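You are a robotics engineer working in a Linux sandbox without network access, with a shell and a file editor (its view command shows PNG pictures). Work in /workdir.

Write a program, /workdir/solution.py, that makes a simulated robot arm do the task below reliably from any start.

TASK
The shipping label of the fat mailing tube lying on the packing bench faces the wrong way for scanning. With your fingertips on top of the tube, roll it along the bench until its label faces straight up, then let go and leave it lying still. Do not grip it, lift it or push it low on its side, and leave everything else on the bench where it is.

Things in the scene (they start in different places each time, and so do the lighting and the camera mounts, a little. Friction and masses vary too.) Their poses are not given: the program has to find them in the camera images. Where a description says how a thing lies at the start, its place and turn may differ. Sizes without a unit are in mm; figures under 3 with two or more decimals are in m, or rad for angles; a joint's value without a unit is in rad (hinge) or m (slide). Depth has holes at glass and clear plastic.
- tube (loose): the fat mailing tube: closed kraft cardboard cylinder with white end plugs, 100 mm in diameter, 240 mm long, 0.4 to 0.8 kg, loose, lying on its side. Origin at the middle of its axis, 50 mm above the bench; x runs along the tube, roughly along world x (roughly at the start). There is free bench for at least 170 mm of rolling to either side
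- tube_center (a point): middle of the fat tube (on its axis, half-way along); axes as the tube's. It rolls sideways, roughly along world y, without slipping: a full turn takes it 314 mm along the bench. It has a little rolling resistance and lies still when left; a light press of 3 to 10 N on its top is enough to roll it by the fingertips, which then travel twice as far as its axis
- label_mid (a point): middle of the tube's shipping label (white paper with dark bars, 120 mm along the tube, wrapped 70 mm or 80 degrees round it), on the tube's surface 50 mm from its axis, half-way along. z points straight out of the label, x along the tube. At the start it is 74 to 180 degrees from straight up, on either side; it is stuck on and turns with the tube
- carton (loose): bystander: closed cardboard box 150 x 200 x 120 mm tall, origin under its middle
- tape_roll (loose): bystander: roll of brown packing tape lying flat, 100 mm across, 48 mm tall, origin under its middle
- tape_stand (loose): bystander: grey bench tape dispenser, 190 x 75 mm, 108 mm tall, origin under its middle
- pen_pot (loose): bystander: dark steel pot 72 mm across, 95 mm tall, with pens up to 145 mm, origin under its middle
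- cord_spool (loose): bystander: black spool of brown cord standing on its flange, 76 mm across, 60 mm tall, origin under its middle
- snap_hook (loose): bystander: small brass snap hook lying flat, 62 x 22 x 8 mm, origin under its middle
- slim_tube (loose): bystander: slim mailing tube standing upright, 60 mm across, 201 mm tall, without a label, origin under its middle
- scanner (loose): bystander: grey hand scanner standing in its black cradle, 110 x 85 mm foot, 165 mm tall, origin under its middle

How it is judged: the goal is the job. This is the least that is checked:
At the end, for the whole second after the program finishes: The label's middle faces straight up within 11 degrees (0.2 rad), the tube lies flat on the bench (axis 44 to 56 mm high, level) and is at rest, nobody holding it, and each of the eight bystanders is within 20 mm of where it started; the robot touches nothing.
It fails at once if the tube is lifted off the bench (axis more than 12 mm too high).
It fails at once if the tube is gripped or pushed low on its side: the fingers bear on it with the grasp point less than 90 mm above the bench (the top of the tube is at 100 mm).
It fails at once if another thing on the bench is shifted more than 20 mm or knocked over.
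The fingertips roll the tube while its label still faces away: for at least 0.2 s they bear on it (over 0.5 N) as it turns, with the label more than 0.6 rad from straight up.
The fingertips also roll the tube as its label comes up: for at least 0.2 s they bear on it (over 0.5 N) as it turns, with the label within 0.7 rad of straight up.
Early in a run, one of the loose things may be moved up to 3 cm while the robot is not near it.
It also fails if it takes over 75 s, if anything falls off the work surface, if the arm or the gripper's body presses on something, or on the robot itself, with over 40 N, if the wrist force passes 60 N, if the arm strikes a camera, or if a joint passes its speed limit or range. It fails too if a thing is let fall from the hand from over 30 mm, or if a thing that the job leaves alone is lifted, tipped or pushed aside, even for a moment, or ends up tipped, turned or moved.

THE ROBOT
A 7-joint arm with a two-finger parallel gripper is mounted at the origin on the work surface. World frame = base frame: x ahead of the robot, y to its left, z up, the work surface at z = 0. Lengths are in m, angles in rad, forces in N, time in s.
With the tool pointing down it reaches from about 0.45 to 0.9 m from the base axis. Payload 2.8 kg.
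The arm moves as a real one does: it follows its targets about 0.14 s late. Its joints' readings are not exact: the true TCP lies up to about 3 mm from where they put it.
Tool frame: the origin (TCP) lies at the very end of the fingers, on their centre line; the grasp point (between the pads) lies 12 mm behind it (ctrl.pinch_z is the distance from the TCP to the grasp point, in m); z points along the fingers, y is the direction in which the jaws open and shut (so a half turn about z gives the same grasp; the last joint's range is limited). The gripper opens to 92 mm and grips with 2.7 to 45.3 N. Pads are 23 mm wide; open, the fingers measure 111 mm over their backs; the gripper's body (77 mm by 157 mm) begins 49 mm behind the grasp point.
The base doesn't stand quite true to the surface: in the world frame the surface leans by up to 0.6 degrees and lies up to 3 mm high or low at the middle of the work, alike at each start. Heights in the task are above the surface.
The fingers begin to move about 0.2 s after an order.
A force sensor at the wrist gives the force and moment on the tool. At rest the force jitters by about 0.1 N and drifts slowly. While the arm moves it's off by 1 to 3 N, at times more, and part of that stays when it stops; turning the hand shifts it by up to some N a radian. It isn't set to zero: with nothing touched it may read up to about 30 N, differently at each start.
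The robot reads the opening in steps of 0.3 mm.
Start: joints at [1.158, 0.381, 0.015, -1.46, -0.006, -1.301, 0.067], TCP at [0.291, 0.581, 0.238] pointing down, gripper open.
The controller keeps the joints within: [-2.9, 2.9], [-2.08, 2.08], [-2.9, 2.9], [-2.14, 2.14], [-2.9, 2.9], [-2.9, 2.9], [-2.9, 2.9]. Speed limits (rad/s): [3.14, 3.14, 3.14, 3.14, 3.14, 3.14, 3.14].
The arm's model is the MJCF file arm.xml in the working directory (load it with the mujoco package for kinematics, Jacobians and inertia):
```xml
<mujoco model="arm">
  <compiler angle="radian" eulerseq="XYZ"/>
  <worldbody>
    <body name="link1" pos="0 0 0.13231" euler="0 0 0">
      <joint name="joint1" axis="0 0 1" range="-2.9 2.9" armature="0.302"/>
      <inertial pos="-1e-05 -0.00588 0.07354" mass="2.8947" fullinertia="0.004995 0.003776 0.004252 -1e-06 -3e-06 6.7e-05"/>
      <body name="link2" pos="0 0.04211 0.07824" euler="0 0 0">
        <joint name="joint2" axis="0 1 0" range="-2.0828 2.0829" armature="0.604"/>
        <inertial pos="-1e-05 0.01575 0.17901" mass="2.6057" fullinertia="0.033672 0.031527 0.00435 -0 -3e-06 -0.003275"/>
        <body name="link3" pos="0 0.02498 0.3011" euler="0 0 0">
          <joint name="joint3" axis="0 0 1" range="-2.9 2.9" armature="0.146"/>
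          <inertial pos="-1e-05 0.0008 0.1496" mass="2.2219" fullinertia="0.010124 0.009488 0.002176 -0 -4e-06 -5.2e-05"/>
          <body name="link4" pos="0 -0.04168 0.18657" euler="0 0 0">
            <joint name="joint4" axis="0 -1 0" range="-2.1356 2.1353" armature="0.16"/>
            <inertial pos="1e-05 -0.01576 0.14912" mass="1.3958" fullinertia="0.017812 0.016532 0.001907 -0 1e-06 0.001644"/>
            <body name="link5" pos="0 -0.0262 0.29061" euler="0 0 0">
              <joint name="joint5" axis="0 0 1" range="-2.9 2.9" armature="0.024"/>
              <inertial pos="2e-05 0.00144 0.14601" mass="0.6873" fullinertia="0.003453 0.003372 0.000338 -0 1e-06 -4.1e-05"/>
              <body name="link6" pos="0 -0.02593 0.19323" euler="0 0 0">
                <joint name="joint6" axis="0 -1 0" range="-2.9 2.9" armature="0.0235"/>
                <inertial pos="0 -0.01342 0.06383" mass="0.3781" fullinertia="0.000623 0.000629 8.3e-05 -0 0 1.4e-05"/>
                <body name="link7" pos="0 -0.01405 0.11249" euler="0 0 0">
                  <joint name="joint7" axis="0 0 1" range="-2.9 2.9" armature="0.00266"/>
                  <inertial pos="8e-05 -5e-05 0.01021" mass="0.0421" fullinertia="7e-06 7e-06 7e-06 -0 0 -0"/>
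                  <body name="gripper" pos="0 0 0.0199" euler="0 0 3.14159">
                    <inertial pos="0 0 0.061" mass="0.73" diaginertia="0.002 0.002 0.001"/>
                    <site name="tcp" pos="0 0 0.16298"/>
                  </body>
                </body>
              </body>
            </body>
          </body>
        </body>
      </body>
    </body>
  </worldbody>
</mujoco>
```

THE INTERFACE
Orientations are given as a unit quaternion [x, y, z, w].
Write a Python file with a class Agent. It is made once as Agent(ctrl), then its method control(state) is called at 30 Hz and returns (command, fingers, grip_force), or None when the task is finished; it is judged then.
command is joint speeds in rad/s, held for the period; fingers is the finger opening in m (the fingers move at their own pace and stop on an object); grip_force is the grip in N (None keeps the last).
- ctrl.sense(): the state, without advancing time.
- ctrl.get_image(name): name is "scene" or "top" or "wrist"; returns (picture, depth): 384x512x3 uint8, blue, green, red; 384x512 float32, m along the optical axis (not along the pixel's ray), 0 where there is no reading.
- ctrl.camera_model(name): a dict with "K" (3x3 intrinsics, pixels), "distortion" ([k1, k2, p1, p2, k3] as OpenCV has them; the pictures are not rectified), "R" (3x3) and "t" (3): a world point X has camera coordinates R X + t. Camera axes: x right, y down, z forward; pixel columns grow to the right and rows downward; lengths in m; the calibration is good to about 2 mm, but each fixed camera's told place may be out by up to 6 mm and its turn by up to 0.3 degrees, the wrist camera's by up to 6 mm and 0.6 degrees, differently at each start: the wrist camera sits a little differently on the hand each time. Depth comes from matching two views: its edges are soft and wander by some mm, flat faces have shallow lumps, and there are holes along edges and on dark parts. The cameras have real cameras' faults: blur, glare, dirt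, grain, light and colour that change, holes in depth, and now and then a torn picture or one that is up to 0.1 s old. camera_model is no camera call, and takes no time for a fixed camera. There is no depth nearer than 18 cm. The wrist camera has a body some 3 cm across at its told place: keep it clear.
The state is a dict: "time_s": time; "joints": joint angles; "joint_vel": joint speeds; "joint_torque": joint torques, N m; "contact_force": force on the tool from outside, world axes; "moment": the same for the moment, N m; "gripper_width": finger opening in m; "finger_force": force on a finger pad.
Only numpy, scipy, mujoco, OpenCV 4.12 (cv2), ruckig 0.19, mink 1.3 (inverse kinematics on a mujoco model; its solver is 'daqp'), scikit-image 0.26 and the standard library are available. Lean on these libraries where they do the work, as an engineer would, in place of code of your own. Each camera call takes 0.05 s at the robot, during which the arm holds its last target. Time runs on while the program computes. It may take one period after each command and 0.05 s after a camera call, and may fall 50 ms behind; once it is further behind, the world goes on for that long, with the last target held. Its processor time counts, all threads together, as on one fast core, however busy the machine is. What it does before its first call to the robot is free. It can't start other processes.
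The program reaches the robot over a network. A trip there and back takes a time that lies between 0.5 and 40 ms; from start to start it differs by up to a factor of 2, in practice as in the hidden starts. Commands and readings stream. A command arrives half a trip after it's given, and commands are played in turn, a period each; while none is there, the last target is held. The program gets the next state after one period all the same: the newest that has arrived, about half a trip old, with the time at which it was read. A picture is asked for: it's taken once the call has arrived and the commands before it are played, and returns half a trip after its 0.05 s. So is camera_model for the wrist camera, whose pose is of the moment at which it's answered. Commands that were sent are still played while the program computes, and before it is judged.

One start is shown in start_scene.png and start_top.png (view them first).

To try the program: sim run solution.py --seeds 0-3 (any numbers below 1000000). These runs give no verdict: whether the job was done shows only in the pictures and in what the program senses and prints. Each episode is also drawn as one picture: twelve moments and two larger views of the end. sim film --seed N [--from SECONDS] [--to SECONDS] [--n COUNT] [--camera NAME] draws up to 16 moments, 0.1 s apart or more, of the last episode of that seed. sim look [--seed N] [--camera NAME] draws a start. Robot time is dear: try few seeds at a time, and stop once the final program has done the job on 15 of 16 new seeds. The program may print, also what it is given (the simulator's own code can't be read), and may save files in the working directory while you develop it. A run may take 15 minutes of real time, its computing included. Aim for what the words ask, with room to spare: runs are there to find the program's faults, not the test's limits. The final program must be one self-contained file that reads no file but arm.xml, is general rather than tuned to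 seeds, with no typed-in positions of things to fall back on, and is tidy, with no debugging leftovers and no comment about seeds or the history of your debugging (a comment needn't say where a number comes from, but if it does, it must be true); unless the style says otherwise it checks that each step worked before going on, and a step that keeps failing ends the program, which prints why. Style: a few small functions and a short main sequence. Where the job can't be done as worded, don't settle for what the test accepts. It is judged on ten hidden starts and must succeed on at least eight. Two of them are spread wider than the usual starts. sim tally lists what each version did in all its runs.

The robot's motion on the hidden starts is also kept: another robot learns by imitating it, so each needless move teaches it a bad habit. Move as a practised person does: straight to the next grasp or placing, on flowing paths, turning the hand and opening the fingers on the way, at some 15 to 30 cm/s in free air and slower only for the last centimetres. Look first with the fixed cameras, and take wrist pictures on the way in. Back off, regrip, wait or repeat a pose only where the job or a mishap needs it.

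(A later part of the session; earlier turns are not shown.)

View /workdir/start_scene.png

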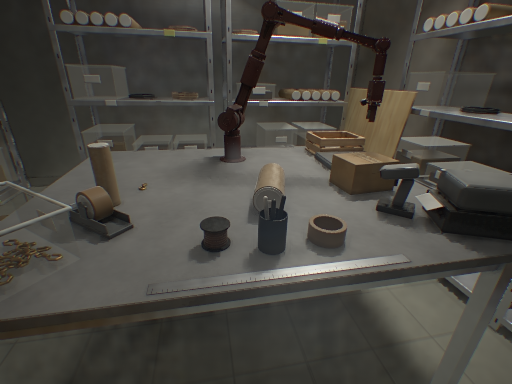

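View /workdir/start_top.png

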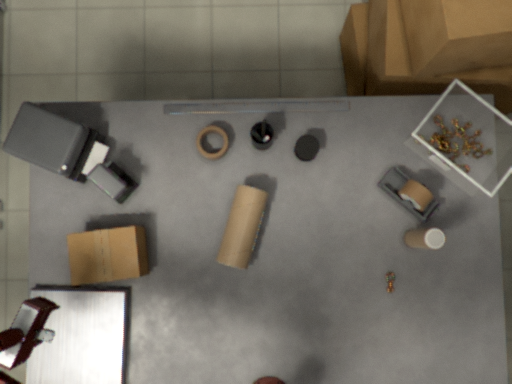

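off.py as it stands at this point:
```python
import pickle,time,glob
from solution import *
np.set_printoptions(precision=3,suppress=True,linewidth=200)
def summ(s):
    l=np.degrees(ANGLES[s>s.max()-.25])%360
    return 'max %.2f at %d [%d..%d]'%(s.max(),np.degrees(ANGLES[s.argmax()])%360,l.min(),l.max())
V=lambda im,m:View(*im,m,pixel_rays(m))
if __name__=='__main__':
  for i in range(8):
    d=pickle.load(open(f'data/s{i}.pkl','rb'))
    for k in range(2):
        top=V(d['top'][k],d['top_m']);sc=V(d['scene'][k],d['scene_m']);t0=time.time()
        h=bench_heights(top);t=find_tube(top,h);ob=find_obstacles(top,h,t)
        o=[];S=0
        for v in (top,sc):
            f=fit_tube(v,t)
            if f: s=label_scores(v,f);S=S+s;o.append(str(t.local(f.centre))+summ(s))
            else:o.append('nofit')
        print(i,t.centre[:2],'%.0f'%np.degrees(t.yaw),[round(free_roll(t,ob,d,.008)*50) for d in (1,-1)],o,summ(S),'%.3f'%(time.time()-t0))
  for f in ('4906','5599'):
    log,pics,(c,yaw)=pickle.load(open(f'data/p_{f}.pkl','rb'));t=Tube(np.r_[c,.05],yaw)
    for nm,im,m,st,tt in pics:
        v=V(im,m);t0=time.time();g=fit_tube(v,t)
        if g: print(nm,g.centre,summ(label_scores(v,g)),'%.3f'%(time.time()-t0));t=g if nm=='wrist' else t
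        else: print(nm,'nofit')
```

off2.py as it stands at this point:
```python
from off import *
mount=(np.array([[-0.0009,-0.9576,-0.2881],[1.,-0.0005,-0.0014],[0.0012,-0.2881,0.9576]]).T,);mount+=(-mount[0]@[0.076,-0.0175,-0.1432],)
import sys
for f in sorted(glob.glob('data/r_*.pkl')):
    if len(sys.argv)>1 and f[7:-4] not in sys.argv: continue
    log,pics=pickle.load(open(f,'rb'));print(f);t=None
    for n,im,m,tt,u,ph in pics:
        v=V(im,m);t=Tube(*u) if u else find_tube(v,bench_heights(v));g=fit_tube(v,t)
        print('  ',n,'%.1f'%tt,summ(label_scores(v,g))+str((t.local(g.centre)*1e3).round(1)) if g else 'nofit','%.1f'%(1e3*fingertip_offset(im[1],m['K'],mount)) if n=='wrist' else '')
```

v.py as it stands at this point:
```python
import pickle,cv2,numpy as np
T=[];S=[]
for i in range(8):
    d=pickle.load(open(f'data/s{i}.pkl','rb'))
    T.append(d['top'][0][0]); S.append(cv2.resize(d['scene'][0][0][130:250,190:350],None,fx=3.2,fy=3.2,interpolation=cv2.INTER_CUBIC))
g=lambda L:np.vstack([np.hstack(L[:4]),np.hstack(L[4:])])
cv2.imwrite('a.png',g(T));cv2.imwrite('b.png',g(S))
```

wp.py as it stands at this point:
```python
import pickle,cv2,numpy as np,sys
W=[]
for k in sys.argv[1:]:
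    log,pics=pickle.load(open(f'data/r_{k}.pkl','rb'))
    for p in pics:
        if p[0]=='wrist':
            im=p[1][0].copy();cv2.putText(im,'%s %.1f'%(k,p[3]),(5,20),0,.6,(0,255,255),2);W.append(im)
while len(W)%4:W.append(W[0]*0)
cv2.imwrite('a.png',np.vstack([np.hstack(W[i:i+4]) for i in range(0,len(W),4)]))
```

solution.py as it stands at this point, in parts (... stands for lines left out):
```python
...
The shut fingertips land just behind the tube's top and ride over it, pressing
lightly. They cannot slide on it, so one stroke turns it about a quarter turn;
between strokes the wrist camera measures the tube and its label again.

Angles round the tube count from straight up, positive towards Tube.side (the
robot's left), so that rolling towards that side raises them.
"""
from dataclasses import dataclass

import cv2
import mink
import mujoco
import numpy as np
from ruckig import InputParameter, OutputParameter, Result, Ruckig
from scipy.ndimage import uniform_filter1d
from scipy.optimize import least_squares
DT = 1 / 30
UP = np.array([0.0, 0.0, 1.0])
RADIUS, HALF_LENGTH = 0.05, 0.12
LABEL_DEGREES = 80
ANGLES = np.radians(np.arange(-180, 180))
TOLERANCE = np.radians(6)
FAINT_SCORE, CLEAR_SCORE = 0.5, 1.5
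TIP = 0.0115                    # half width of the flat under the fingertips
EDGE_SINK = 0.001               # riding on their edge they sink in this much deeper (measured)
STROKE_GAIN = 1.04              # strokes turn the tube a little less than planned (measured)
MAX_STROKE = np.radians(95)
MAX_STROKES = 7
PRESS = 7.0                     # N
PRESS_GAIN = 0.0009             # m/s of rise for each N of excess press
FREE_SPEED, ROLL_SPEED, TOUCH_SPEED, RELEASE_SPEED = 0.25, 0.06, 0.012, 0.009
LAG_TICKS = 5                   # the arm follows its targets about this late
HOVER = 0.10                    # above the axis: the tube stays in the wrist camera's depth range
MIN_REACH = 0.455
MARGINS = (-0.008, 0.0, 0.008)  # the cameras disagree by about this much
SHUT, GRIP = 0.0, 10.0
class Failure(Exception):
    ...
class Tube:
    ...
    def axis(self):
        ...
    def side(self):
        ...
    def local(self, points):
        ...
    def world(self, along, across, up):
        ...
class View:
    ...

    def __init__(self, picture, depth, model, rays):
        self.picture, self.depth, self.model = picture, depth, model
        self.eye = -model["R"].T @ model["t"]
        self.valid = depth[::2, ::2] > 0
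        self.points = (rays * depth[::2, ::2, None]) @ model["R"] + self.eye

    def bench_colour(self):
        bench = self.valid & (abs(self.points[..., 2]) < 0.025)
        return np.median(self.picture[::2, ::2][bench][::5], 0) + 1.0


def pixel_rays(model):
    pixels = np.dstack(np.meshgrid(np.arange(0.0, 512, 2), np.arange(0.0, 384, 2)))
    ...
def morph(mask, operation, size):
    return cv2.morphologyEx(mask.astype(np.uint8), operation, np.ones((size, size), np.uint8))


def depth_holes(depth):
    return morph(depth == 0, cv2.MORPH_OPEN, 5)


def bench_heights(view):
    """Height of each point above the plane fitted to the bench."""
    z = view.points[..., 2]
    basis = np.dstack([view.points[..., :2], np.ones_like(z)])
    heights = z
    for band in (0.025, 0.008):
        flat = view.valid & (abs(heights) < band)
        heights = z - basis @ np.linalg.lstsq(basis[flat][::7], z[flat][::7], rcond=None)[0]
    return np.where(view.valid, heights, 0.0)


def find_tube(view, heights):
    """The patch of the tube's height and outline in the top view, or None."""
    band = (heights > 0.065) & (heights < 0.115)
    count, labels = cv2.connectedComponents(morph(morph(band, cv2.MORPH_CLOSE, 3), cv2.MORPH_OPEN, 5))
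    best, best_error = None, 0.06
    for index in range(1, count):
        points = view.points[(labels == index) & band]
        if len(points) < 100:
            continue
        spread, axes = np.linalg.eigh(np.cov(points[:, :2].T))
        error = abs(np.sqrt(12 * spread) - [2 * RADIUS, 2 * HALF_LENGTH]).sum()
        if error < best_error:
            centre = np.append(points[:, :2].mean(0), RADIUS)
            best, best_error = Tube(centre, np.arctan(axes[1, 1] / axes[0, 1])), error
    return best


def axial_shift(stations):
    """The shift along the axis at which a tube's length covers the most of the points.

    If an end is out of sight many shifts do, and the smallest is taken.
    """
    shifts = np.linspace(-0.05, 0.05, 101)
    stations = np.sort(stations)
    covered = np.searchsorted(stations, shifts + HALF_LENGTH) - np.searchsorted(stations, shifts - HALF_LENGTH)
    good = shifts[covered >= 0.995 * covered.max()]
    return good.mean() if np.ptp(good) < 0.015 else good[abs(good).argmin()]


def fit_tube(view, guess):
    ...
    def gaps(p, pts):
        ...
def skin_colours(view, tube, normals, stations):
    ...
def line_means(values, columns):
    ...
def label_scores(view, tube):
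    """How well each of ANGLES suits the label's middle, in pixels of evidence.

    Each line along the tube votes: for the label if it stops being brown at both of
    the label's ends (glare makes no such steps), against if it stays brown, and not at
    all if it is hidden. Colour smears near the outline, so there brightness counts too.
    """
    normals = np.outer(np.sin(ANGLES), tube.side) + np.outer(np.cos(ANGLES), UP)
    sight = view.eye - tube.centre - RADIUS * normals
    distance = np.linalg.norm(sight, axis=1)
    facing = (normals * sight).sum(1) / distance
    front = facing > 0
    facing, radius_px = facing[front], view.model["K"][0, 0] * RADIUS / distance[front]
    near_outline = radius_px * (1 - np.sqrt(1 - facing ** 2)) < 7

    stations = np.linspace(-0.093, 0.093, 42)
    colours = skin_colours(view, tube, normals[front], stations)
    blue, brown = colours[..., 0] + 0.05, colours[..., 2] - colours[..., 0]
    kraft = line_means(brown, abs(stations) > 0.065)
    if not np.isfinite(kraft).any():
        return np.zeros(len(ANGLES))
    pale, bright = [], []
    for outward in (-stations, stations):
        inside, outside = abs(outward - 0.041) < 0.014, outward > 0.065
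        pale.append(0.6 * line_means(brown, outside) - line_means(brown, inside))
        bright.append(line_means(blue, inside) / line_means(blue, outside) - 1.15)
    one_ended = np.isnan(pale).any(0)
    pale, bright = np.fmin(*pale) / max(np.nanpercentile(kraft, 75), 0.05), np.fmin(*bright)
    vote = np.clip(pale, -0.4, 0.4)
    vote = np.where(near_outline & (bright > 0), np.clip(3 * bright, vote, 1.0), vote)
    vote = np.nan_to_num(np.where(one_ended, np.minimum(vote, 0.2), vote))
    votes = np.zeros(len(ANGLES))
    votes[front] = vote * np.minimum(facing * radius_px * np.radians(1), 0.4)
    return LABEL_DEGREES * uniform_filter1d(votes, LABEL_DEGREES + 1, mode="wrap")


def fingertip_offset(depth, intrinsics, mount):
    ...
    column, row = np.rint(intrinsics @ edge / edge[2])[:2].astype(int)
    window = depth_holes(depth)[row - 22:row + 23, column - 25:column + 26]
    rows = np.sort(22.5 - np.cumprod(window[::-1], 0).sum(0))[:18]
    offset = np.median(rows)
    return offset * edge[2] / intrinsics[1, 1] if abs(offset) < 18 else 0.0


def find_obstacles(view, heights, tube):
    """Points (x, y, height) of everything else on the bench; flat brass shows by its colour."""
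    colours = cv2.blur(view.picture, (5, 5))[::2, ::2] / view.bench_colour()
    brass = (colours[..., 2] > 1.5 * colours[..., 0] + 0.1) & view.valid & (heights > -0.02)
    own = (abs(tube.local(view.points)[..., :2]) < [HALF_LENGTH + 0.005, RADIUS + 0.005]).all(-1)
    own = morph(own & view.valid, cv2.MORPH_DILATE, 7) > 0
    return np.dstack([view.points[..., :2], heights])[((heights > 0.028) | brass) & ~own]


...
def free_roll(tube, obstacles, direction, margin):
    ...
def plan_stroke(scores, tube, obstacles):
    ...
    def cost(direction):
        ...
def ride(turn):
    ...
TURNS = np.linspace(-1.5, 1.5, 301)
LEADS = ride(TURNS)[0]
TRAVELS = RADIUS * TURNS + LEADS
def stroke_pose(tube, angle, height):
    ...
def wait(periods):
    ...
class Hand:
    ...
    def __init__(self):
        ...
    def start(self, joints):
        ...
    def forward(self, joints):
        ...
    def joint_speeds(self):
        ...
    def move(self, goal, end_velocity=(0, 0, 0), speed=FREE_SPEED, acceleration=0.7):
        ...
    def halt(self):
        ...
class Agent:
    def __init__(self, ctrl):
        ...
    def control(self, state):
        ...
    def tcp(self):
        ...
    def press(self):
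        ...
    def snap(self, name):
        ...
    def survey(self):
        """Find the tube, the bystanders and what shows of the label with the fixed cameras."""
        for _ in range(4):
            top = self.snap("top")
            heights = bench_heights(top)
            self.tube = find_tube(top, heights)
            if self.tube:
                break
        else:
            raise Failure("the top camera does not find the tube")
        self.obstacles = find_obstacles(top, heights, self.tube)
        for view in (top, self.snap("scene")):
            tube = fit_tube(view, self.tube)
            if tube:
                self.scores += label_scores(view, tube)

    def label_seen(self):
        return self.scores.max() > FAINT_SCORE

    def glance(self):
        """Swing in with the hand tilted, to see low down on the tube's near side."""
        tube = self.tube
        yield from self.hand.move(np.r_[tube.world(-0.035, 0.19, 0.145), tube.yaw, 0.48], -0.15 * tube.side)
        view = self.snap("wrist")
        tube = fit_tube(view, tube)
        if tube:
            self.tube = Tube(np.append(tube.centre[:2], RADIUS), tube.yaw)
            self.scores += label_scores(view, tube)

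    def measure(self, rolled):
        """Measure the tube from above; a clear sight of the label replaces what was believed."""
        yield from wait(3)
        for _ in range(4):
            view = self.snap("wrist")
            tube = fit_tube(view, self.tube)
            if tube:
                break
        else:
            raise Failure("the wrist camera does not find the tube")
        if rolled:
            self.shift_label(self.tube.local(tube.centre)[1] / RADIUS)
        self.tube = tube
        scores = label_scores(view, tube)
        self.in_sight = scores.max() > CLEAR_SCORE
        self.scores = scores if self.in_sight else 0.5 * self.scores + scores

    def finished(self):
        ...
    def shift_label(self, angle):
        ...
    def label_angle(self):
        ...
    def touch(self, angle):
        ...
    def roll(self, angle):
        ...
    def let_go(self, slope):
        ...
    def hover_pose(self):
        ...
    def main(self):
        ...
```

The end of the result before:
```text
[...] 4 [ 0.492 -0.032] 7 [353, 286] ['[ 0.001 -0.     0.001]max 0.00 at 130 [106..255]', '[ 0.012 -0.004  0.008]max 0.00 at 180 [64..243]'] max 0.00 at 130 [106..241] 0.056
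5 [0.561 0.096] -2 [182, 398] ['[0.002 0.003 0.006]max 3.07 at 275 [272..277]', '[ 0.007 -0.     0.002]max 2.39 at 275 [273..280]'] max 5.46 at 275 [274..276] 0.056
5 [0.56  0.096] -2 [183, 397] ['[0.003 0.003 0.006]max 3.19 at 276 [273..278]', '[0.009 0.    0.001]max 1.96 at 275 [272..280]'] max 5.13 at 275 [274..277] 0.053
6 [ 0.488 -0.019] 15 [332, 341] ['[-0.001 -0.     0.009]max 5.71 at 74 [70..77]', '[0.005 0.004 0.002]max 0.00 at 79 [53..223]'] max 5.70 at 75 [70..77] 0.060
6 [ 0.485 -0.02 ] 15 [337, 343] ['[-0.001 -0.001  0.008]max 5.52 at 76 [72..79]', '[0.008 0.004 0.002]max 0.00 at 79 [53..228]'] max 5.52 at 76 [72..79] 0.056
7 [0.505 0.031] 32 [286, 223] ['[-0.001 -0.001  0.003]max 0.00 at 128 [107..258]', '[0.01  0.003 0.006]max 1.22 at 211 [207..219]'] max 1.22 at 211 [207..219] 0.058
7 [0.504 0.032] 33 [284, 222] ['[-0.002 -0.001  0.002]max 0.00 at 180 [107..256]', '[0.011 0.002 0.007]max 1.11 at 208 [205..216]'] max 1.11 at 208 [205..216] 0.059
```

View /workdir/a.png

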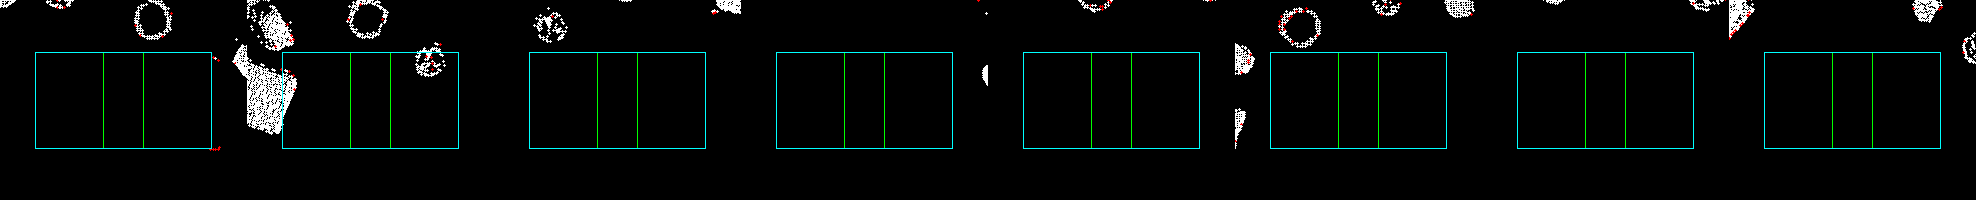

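```bash
cd /workdir; python - <<'E'
from off import *
log,pics=pickle.load(open('data/r_4539.pkl','rb'))
v=V(*pics[0][1:3]);h=bench_heights(v);t=find_tube(v,h)
im=cv2.resize(pics[0][1][0][190:330,240:380],None,fx=6,fy=6,interpolation=0)
m=v.model
for a in (-.12,0,.12):
  for b in (-.05,.05):
    c=m['K']@(m['R']@t.world(a,b,0)+m['t']);c=(c[:2]/c[2]-[240,190]+.5)*6;cv2.circle(im,tuple(c.astype(int)),4,(0,0,255),-1)
cv2.imwrite('a.png',np.hstack([im,cv2.resize(cv2.applyColorMap(np.clip((1.56-pics[0][1][1][190:330,240:380])/.16*255,0,255).astype('u1'),cv2.COLORMAP_TURBO),None,fx=6,fy=6,interpolation=0)]))
E
```

View /workdir/a.png

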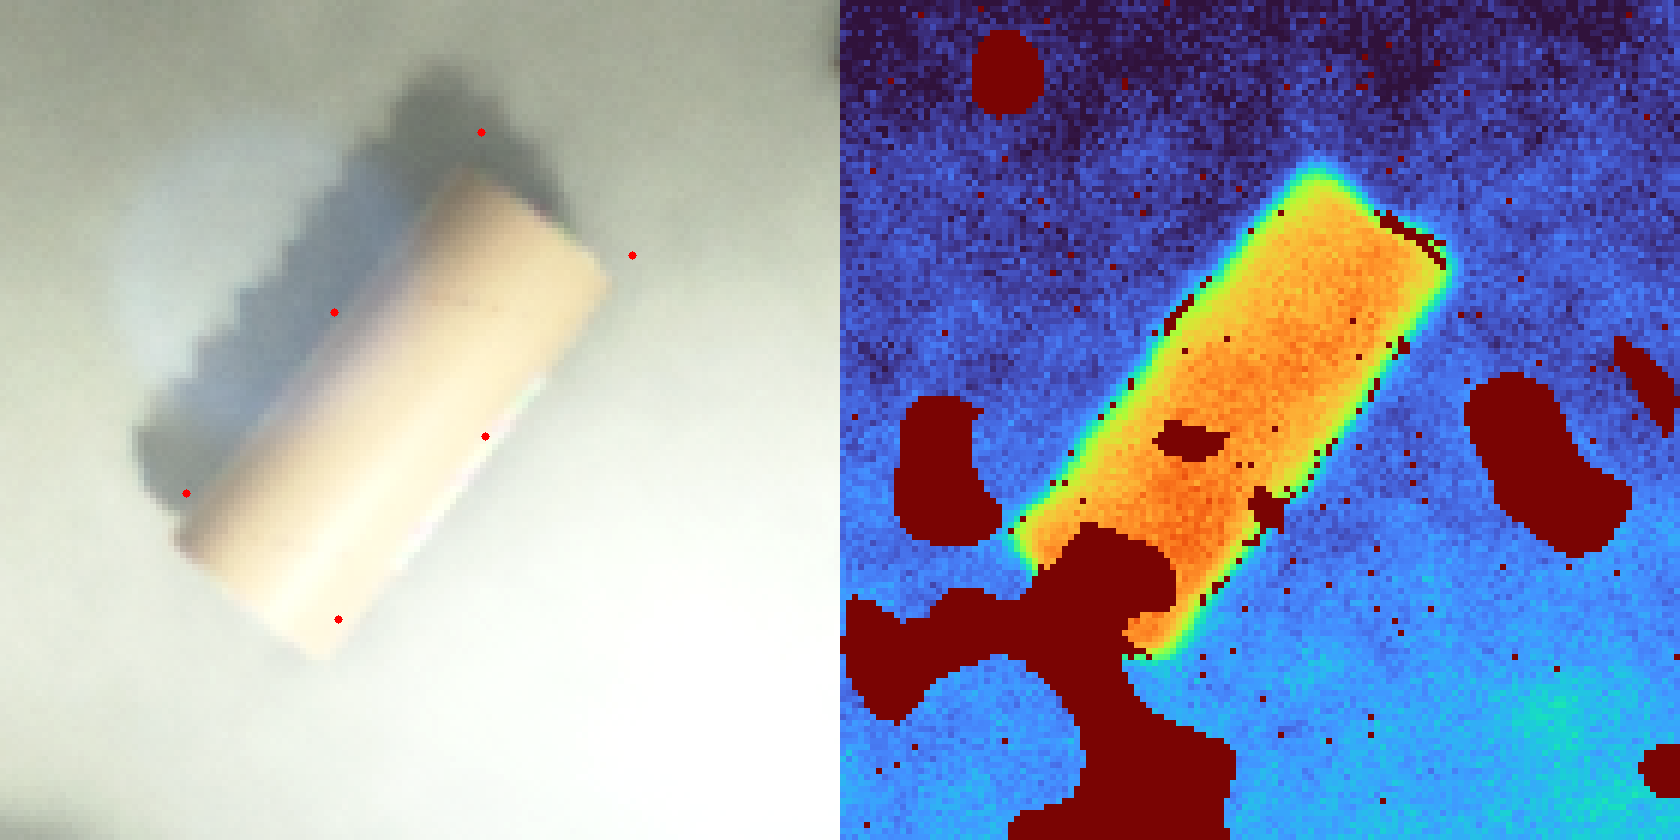

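```bash
cd /workdir; python - <<'E'
s=open('solution.py').read()
def rep(a,b):
    global s
    assert s.count(a)==1,a
    s=s.replace(a,b)
a=s.index('def find_tube');b=s.index('def axial_shift')
s=s[:a]+'''def find_tube(views):
    """Match the tube's outline on a height map of the arm's reach; None if it is not there.

    Glare leaves holes in depth: later views fill them, and what stays unknown counts for nothing.
    """
    cell, corner, size = 0.008, np.array([0.15, -0.6]), (110, 150)
    votes = np.zeros(size, np.float32)
    for view in reversed(views):
        index = np.rint((view.points[..., :2] - corner) / cell).astype(int)
        keep = view.valid & (index >= 0).all(-1) & (index < size).all(-1)
        highest = np.full(size, -np.inf)
        np.maximum.at(highest, tuple(index[keep].T), view.heights()[keep])
        votes = np.where(np.isinf(highest), votes, np.where((highest > 0.055) & (highest < 0.113), 1, -1))
    x, y = np.mgrid[-20:21, -20:21] * cell
    matches = []
    for yaw in np.radians(np.arange(-72, 73, 8)):
        along, across = x * np.cos(yaw) + y * np.sin(yaw), y * np.cos(yaw) - x * np.sin(yaw)
        outside = np.maximum(abs(along) - HALF_LENGTH, abs(across) - RADIUS)
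        template = np.select([outside < 0, outside < 0.024], [1.0, -1.0])
        match = cv2.filter2D(votes.astype(np.float32), -1, template / abs(template).sum())
        matches.append((match.max(), yaw, np.unravel_index(match.argmax(), size)))
    score, yaw, index = max(matches)
    return Tube(np.append(corner + cell * np.array(index), RADIUS), yaw) if score > 0.45 else None


'''+s[b:]
a=s.index('def bench_heights');b=s.index('def find_tube')
s=s[:a]+s[b:]
rep('''    def bench_colour(self):
''','''    @cached_property
    def heights(self):
        """Height of each point above the plane fitted to the bench."""
        heights = z = self.points[..., 2]
        basis = np.dstack([self.points[..., :2], np.ones_like(z)])
        for band in (0.025, 0.008):
            flat = self.valid & (abs(heights) < band)
            heights = z - basis @ np.linalg.lstsq(basis[flat][::7], z[flat][::7], rcond=None)[0]
        return np.where(self.valid, heights, 0.0)

    def bench_colour(self):
''')
rep("view.heights()[keep]","view.heights[keep]")
rep("from dataclasses import dataclass\n","from dataclasses import dataclass\nfrom functools import cached_property\n")
rep("def find_obstacles(view, heights, tube)","def find_obstacles(view, tube)")
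rep("    colours = cv2.blur(","    heights = view.heights\n    colours = cv2.blur(")
a=s.index('''            top = self.snap("top")''');b=s.index('    def label_seen')
s=s[:a]+'''            views = [self.snap("top"), self.snap("scene")]
            guess = find_tube(views)
            if guess:
                break
        else:
            raise Failure("the fixed cameras do not find the tube")
        fits = [fit_tube(view, guess) for view in views]
        self.tube = (fits[0] or guess).on_bench()
        self.obstacles = find_obstacles(views[0], self.tube)
        for view, tube in zip(views, fits):
            if tube:
                self.scores += label_scores(view, tube)

'''+s[b:]
rep("self.tube = Tube(np.append(tube.centre[:2], RADIUS), tube.yaw)","self.tube = tube.on_bench()")
rep('''up * UP

''','''up * UP

    def on_bench(self):
        return Tube(np.append(self.centre[:2], RADIUS), self.yaw)

''')
rep("blue, brown = colours[..., 0] + 0.05","green, brown = colours[..., 1] + 0.05")
rep("line_means(blue, inside) / line_means(blue, outside) - 1.15","line_means(green, inside) / line_means(green, outside) - 1.12")
rep("np.clip(3 * bright, vote, 1.0)","np.clip(4 * bright, vote, 1.0)")
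open('solution.py','w').write(s)
E
cat > off3.py <<'E'
from off import *
import solution
sets=[(f[7:-4],[p[1:3] for p in pickle.load(open(f,'rb'))[1][:2]]) for f in sorted(glob.glob('data/r_*.pkl'))]
for i in range(8):
    d=pickle.load(open(f'data/s{i}.pkl','rb'));sets.append((i,[(d[n][1],d[n+'_m']) for n in ('top','scene')]))
for k,ps in sets:
    vs=[V(*p) for p in ps];t0=time.time();g=find_tube(vs);dt=time.time()-t0;fs=[fit_tube(v,g) for v in vs]
    g2=find_tube(vs[1:])
    print(k,'%.3f'%dt,g.centre[:2],round(np.degrees(g.yaw)),'scene only',g2 and ((g2.centre-g.centre)[:2]*1e3,round(np.degrees(g2.yaw))),[f and ((g.local(f.centre)[:2]*1e3).round(),round(np.degrees(f.yaw)),summ(label_scores(v,f))) for v,f in zip(vs,fs)])
W=[]
for f in sorted(glob.glob('data/r_*.pkl')):
    ps=[p for p in pickle.load(open(f,'rb'))[1] if p[0]=='wrist']
    for p in (ps[0],ps[-1]):
        im=p[1][0].copy();im[depth_holes(p[1][1])>0]//=np.array([1,4,1],'u1');W.append(cv2.resize(im,None,fx=.66,fy=.66))
while len(W)%6:W.append(W[0]*0)
cv2.imwrite('a.png',np.vstack([np.hstack(W[i:i+6]) for i in range(0,len(W),6)]))
E
sed -i 's/find_tube(v,bench_heights(v))/find_tube([v]) or t/' off2.py
OMP_NUM_THREADS=1 python off3.py; python off2.py | grep -v -e top -e scene
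```

View /workdir/a.png

```text
4097 0.072 [ 0.414 -0.128] 0 scene only None [(array([-3.,  2.]), 2, 'max 2.06 at 275 [271..278]'), (array([4., 7.]), 3, 'max 0.47 at 272 [266..286]')]
4539 0.051 [ 0.438 -0.104] -40 scene only None [(array([-7.,  2.]), -37, 'max 1.61 at 84 [77..92]'), (array([3., 0.]), -38, 'max 0.00 at 181 [143..314]')]
4560 0.065 [0.454 0.04 ] 16 scene only None [(array([ 2., -4.]), 16, 'max 0.00 at 127 [108..253]'), (array([-10.,  -1.]), 15, 'max 0.01 at 52 [35..216]')]
4605 0.049 [0.462 0.056] 0 scene only None [(array([6., 4.]), 4, 'max 2.60 at 90 [87..94]'), (array([14.,  4.]), 4, 'max 0.00 at 180 [58..231]')]
4900 0.056 [ 0.494 -0.032] 8 scene only None [(array([-1., -2.]), 7, 'max 0.00 at 180 [108..257]'), (array([15., -3.]), 8, 'max 0.00 at 91 [62..240]')]
5047 0.054 [0.51  0.032] 32 scene only None [(array([-6.,  0.]), 33, 'max 0.00 at 128 [107..258]'), (array([6., 5.]), 34, 'max 1.11 at 210 [207..218]')]
5475 0.068 [ 0.55  -0.064] -16 scene only None [(array([-3.,  4.]), -21, 'max 0.00 at 180 [107..257]'), (array([2., 7.]), -20, 'max 0.00 at 150 [113..291]')]
5573 0.052 [ 0.55  -0.112] 0 scene only None [(array([7., 3.]), 0, 'max 0.00 at 125 [116..261]'), (array([6., 0.]), 2, 'max 0.00 at 112 [69..266]')]
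5609 0.052 [0.566 0.096] -8 scene only None [(array([-2.,  3.]), -4, 'max 3.84 at 277 [274..279]'), (array([ 1., -1.]), -1, 'max 2.08 at 276 [273..281]')]
5643 0.052 [ 0.566 -0.056] -24 scene only None [(array([-3., -1.]), -26, 'max 0.00 at 131 [113..258]'), (array([-3., -3.]), -26, 'max 0.00 at 180 [127..302]')]
5884 0.053 [0.59  0.176] 16 scene only None [(array([-3.,  1.]), 16, 'max 0.00 at 180 [101..254]'), (array([ 5., -9.]), 15, 'max 0.66 at 223 [213..230]')]
0 0.054 [ 0.558 -0.112] 8 scene only None [(array([-2.,  3.]), 0, 'max 0.08 at 113 [102..258]'), (array([3., 0.]), 1, 'max 0.00 at 180 [78..262]')]
1 0.063 [0.59  0.176] 16 scene only None [(array([-5.,  0.]), 17, 'max 0.00 at 124 [103..256]'), (array([ 6., -9.]), 16, 'max 0.59 at 221 [209..228]')]
2 0.052 [ 0.566 -0.056] -24 scene only None [(array([-3., -1.]), -26, 'max 0.00 at 180 [109..254]'), (array([-4., -3.]), -25, 'max 0.00 at 180 [126..302]')]
3 0.049 [ 0.414 -0.128] 0 scene only None [(array([-3.,  2.]), 2, 'max 2.14 at 275 [271..278]'), (array([7., 7.]), 3, 'max 0.47 at 272 [266..286]')]
4 0.063 [ 0.494 -0.032] 8 scene only None [(array([-1., -0.]), 7, 'max 0.00 at 180 [106..255]'), (array([ 9., -4.]), 8, 'max 0.00 at 180 [64..243]')]
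5 0.053 [0.558 0.096] -8 scene only None [(array([4., 3.]), -3, 'max 4.08 at 278 [275..280]'), (array([13.,  1.]), -1, 'max 1.51 at 276 [273..281]')]
6 0.053 [ 0.486 -0.024] 16 scene only None [(array([-2.,  3.]), 15, 'max 4.14 at 76 [72..80]'), (array([7., 8.]), 16, 'max 0.00 at 180 [53..228]')]
7 0.057 [0.502 0.032] 32 scene only None [(array([-1., -2.]), 33, 'max 0.00 at 180 [106..256]'), (array([13.,  1.]), 33, 'max 1.04 at 208 [205..216]')]
data/r_4097.pkl
   wrist 3.7 max 1.49 at 271 [270..274][22.  -5.8  8. ] 1.0
   wrist 10.0 max 6.56 at 357 [355..359][ 0.5 -0.3  0.2] 0.7
   wrist 10.3 max 6.39 at 357 [355..359][ 0.  -0.1 -0.1] 0.7
data/r_4539.pkl
   wrist 3.7 max 0.00 at 180 [114..262][-13.5  -0.4   2.5] 3.4
   wrist 9.4 max 10.05 at 340 [338..342][ -0.  -11.1  -0.1] 4.2
   wrist 13.0 max 12.42 at 356 [355..359][ 0.  -2.2  0.2] 3.7
   wrist 13.3 max 12.44 at 356 [355..359][-0.5  0.2 -0.1] 3.9
data/r_4560.pkl
   wrist 1.9 max 4.23 at 131 [123..135][11.   2.5  2.6] 1.2
   wrist 3.1 max 0.83 at 130 [124..133][ 1.  -0.1  5.1] 0.7
   wrist 8.7 max 11.07 at 67 [65..69][-1.5  3.6  0.6] 0.7
   wrist 14.1 max 12.42 at 1 [0..2][-0.5  2.4  1.8] 0.2
   wrist 14.4 max 12.43 at 1 [0..2][-0.5  0.9 -0.3] 1.2
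data/r_4605.pkl
   wrist 2.7 max 3.35 at 102 [99..106][19.   2.5  4.2] 2.2
   wrist 7.8 max 10.68 at 47 [46..49][-3.   2.2  0.8] 2.2
   wrist 12.7 max 11.50 at 358 [356..359][-1.5 -0.2  1. ] 1.5
   wrist 13.0 max 11.48 at 358 [356..359][-0.5  0.2 -0.1] 1.7
data/r_4900.pkl
   wrist 2.1 max 0.37 at 160 [150..169][-0.  -6.4 -1.2] 0.0
   wrist 3.3 max 0.00 at 180 [129..296][23.5 -6.9 -0.6] -2.7
   wrist 9.1 max 6.26 at 80 [78..82][-1.   6.1  0.5] -3.2
   wrist 14.6 max 12.25 at 2 [1..4][-1.   3.1  1.3] -2.7
data/r_5047.pkl
   wrist 3.1 max 0.00 at 128 [115..263][-0.5  2.1  5. ] -0.2
   wrist 8.7 max 3.23 at 278 [275..280][ 0.5 -2.6 -0.2] 0.2
   wrist 14.4 max 8.48 at 357 [355..359][-0.  -0.9  0.8] 0.2
data/r_5475.pkl
   wrist 2.3 max 0.00 at 180 [159..310][-6.5 -6.3  2.3] 1.2
   wrist 3.7 max 0.00 at 180 [113..265][2.  1.7 1.9] 1.7
   wrist 10.0 max 0.24 at 270 [134..275][ 0.5 -9.5 -0.9] 2.2
   wrist 15.7 max 9.77 at 343 [342..345][ 0.  -5.1  0.2] 2.2
   wrist 19.2 max 12.26 at 353 [351..354][ 0.5 -5.5  0.1] 2.2
   wrist 22.5 max 12.71 at 358 [357..359][-0.5 -1.5  0.2] 1.7
   wrist 22.8 max 12.70 at 358 [357..359][ 0.5  0.1 -0.1] 1.7
data/r_5573.pkl
   wrist 2.4 max 6.55 at 115 [112..117][-4.  -7.8  6.1] 0.0
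   wrist 3.6 max 2.73 at 114 [112..116][  2.5 -17.7   6.5] 3.7
   wrist 9.0 max 10.93 at 56 [54..57][-1.5  1.6  0.7] 3.7
   wrist 14.3 max 11.45 at 1 [0..3][-2.   0.8  1.1] 4.2
data/r_5609.pkl
   wrist 2.8 max 3.52 at 277 [274..280][3.5 4.9 0.8] -4.7
   wrist 8.6 max 7.84 at 357 [356..359][-0.5 -1.4  0.2] -4.7
data/r_5643.pkl
   wrist 2.3 max 0.33 at 158 [152..169][ 3.  10.1  3.2] 4.2
   wrist 3.5 max 0.20 at 283 [124..290][ 0.5 -0.1  3.7] 3.7
   wrist 9.9 max 0.24 at 124 [117..272][  0.5 -15.4  -0.8] 3.7
   wrist 15.4 max 8.03 at 316 [314..321][-0.5 -7.7 -0.1] 3.7
   wrist 20.1 max 9.05 at 0 [0..359][-19.5  -2.5  -0.1] 4.2
   wrist 26.4 max 6.54 at 85 [82..87][-31.5  -4.   -1.3] 3.7
   wrist 32.0 max 12.29 at 18 [18..20][ 0.5 22.8  1.3] 3.2
   wrist 36.0 max 12.55 at 14 [14..17][-12.5  14.3   0.2] 3.2
   wrist 41.9 max 6.59 at 91 [87..93][-29.5  -5.4  -1.6] 3.7
data/r_5884.pkl
   wrist 2.5 max 0.00 at 132 [119..268][-2.  -9.5  2.5] 2.5
   wrist 8.1 max 3.19 at 284 [281..287][-0.   0.  -0.4] 1.7
   wrist 13.9 max 7.39 at 355 [353..356][-0.5 -1.4  0.8] 2.7
```

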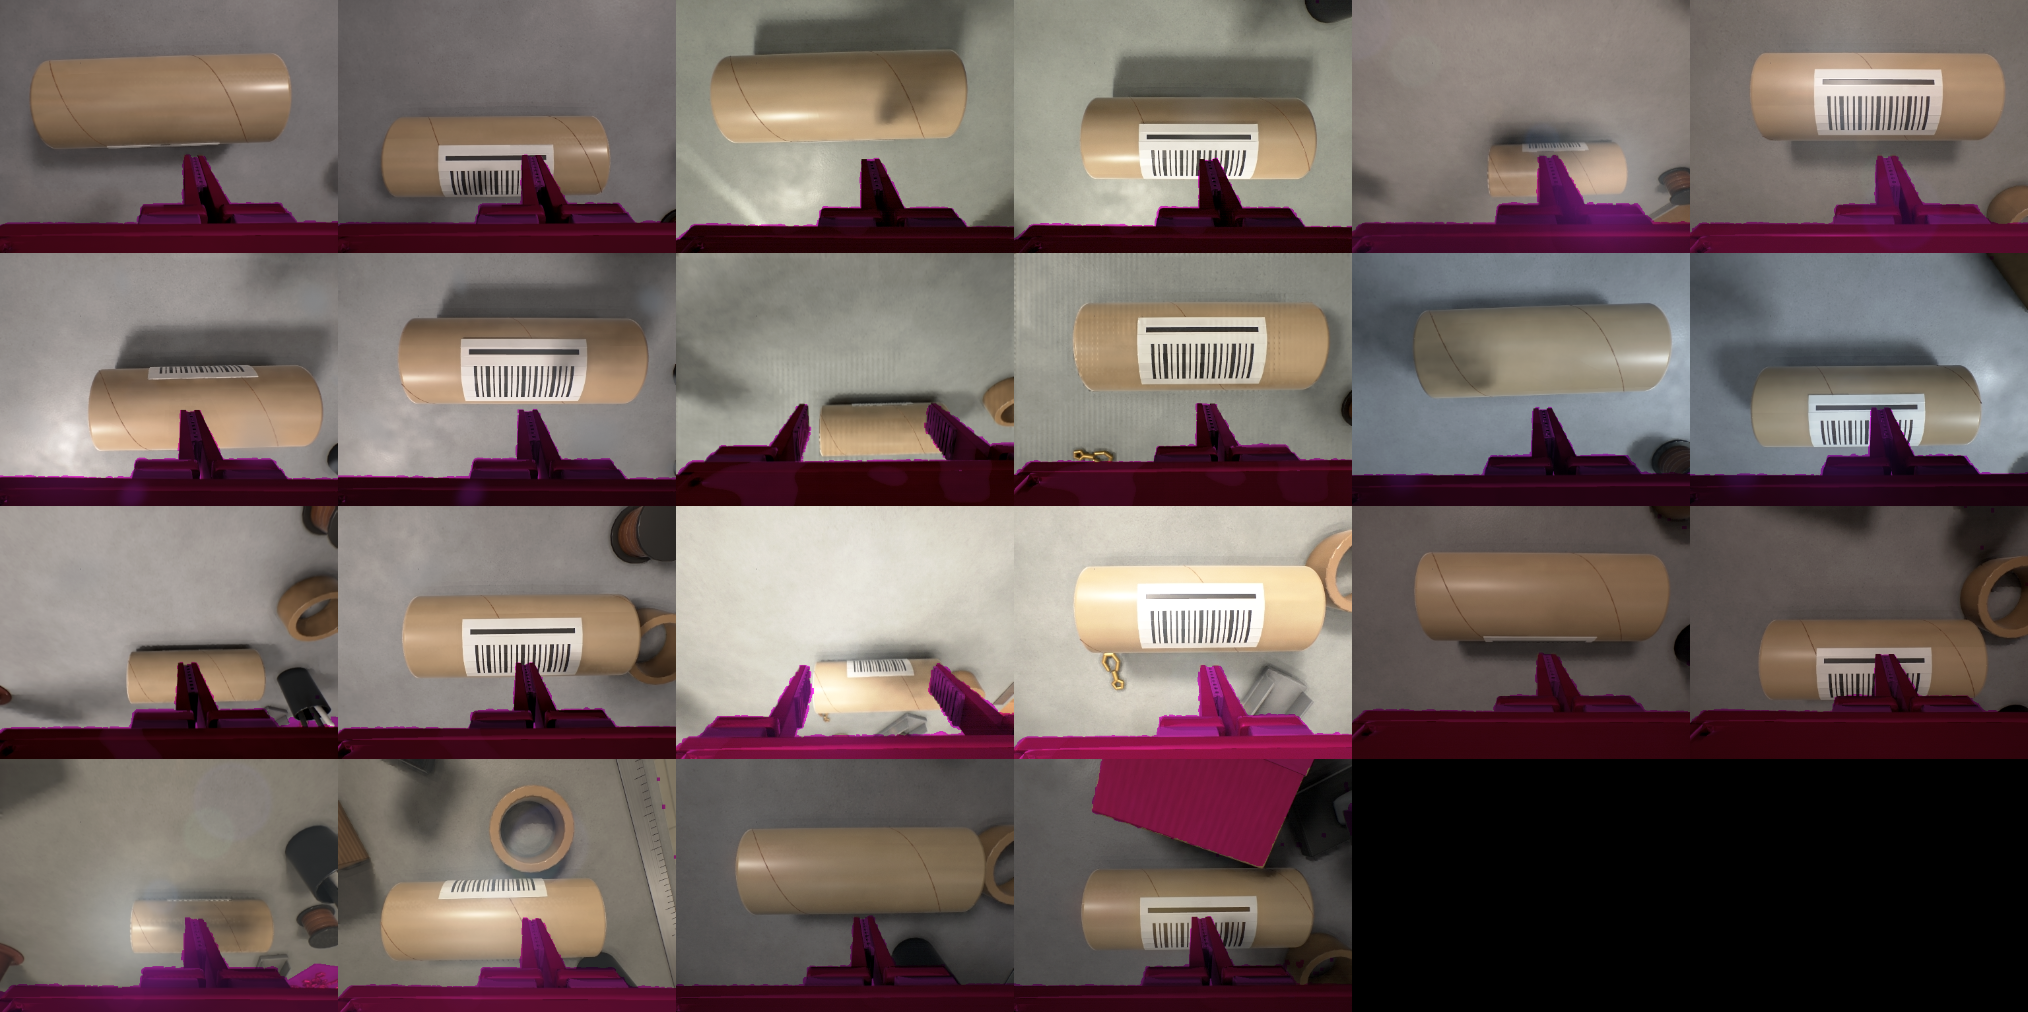

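```bash
cd /workdir; sed -i 's/else 0.5 \* self.scores + scores/else self.scores + scores/' solution.py
python - <<'E'
from off import *
src=open('solution.py').read().replace("    score, yaw, index = max(matches)\n","    score, yaw, index = max(matches);print('%.2f'%score,end=' ')\n").replace("    votes = np.zeros(len(ANGLES))\n","    votes = np.zeros(len(ANGLES));global DBG;DBG=np.c_[np.degrees(ANGLES[front]),pale,bright,one_ended,vote,facing*radius_px*.01745]\n")
import types,sys;M=types.ModuleType('m');sys.modules['m']=M;exec(src,M.__dict__)
for f in sorted(glob.glob('data/r_*.pkl')):
    ps=[p[1:3] for p in pickle.load(open(f,'rb'))[1][:2]];vs=[V(*p) for p in ps];g=M.find_tube(vs);M.find_tube(vs[1:])
    vs[0].valid&=~(abs(g.local(vs[0].points)[...,:2])<[.14,.07]).all(-1);g2=M.find_tube(vs);print(g2 and (g2.centre-g.centre),end=' ')
    vs[1].valid&=~(abs(g.local(vs[1].points)[...,:2])<[.14,.07]).all(-1);M.find_tube(vs);print()
for k in (5643,4900):
    p=pickle.load(open(f'data/r_{k}.pkl','rb'))[1][2];v=V(*p[1:3]);M.label_scores(v,fit_tube(v,Tube(*p[4])));print(M.DBG[-34::2])
E
```

```text
0.84 0.26 0.31 None 0.25 
0.78 0.32 0.35 None 0.22 
0.88 0.31 0.37 None 0.26 
0.81 0.27 0.31 None 0.31 
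0.85 0.33 0.36 None 0.30 
0.87 0.38 0.40 None 0.25 
0.84 0.40 0.42 None 0.29 
0.82 0.40 0.43 None 0.28 
0.84 0.37 0.39 None 0.28 
0.87 0.41 0.44 None 0.23 
0.87 0.33 0.37 None 0.32 
[[104.     -0.277  -0.282   0.     -0.277   0.414]
 [106.     -0.296  -0.279   0.     -0.296   0.39 ]
 [108.     -0.3    -0.274   0.     -0.3     0.366]
 [110.     -0.27   -0.258   0.     -0.27    0.341]
 [112.     -0.2    -0.236   0.     -0.2     0.317]
 [114.     -0.143  -0.192   0.     -0.143   0.292]
 [116.     -0.06   -0.155   0.     -0.06    0.267]
 [118.      0.017  -0.113   0.      0.017   0.242]
 [120.      0.104  -0.094   0.      0.104   0.217]
 [122.      0.14   -0.089   0.      0.14    0.191]
 [124.      0.158  -0.085   0.      0.158   0.166]
 [126.      0.164  -0.106   0.      0.164   0.142]
 [128.      0.18   -0.125   0.      0.18    0.117]
 [130.      0.175  -0.136   0.      0.175   0.092]
 [132.      0.179  -0.148   0.      0.179   0.068]
 [134.      0.172  -0.154   0.      0.172   0.043]
 [136.      0.162  -0.155   0.      0.162   0.02 ]]
[[105.     -0.19   -0.156   0.     -0.19    0.383]
 [107.     -0.176  -0.158   0.     -0.176   0.361]
 [109.     -0.164  -0.141   0.     -0.164   0.338]
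 [111.     -0.148  -0.111   0.     -0.148   0.316]
 [113.     -0.11   -0.1     0.     -0.11    0.293]
 [115.     -0.069  -0.073   0.     -0.069   0.27 ]
 [117.     -0.045  -0.079   0.     -0.045   0.247]
 [119.     -0.011  -0.049   0.     -0.011   0.224]
 [121.      0.026   0.008   0.      0.033   0.201]
 [123.      0.043   0.036   0.      0.143   0.178]
 [125.      0.073   0.044   0.      0.175   0.155]
 [127.      0.09    0.08    0.      0.32    0.132]
 [129.      0.099   0.103   0.      0.412   0.109]
 [131.      0.087   0.064   0.      0.256   0.086]
 [133.      0.082   0.034   0.      0.138   0.063]
 [135.      0.078   0.017   0.      0.078   0.041]
 [137.      0.083   0.015   0.      0.083   0.019]]
```

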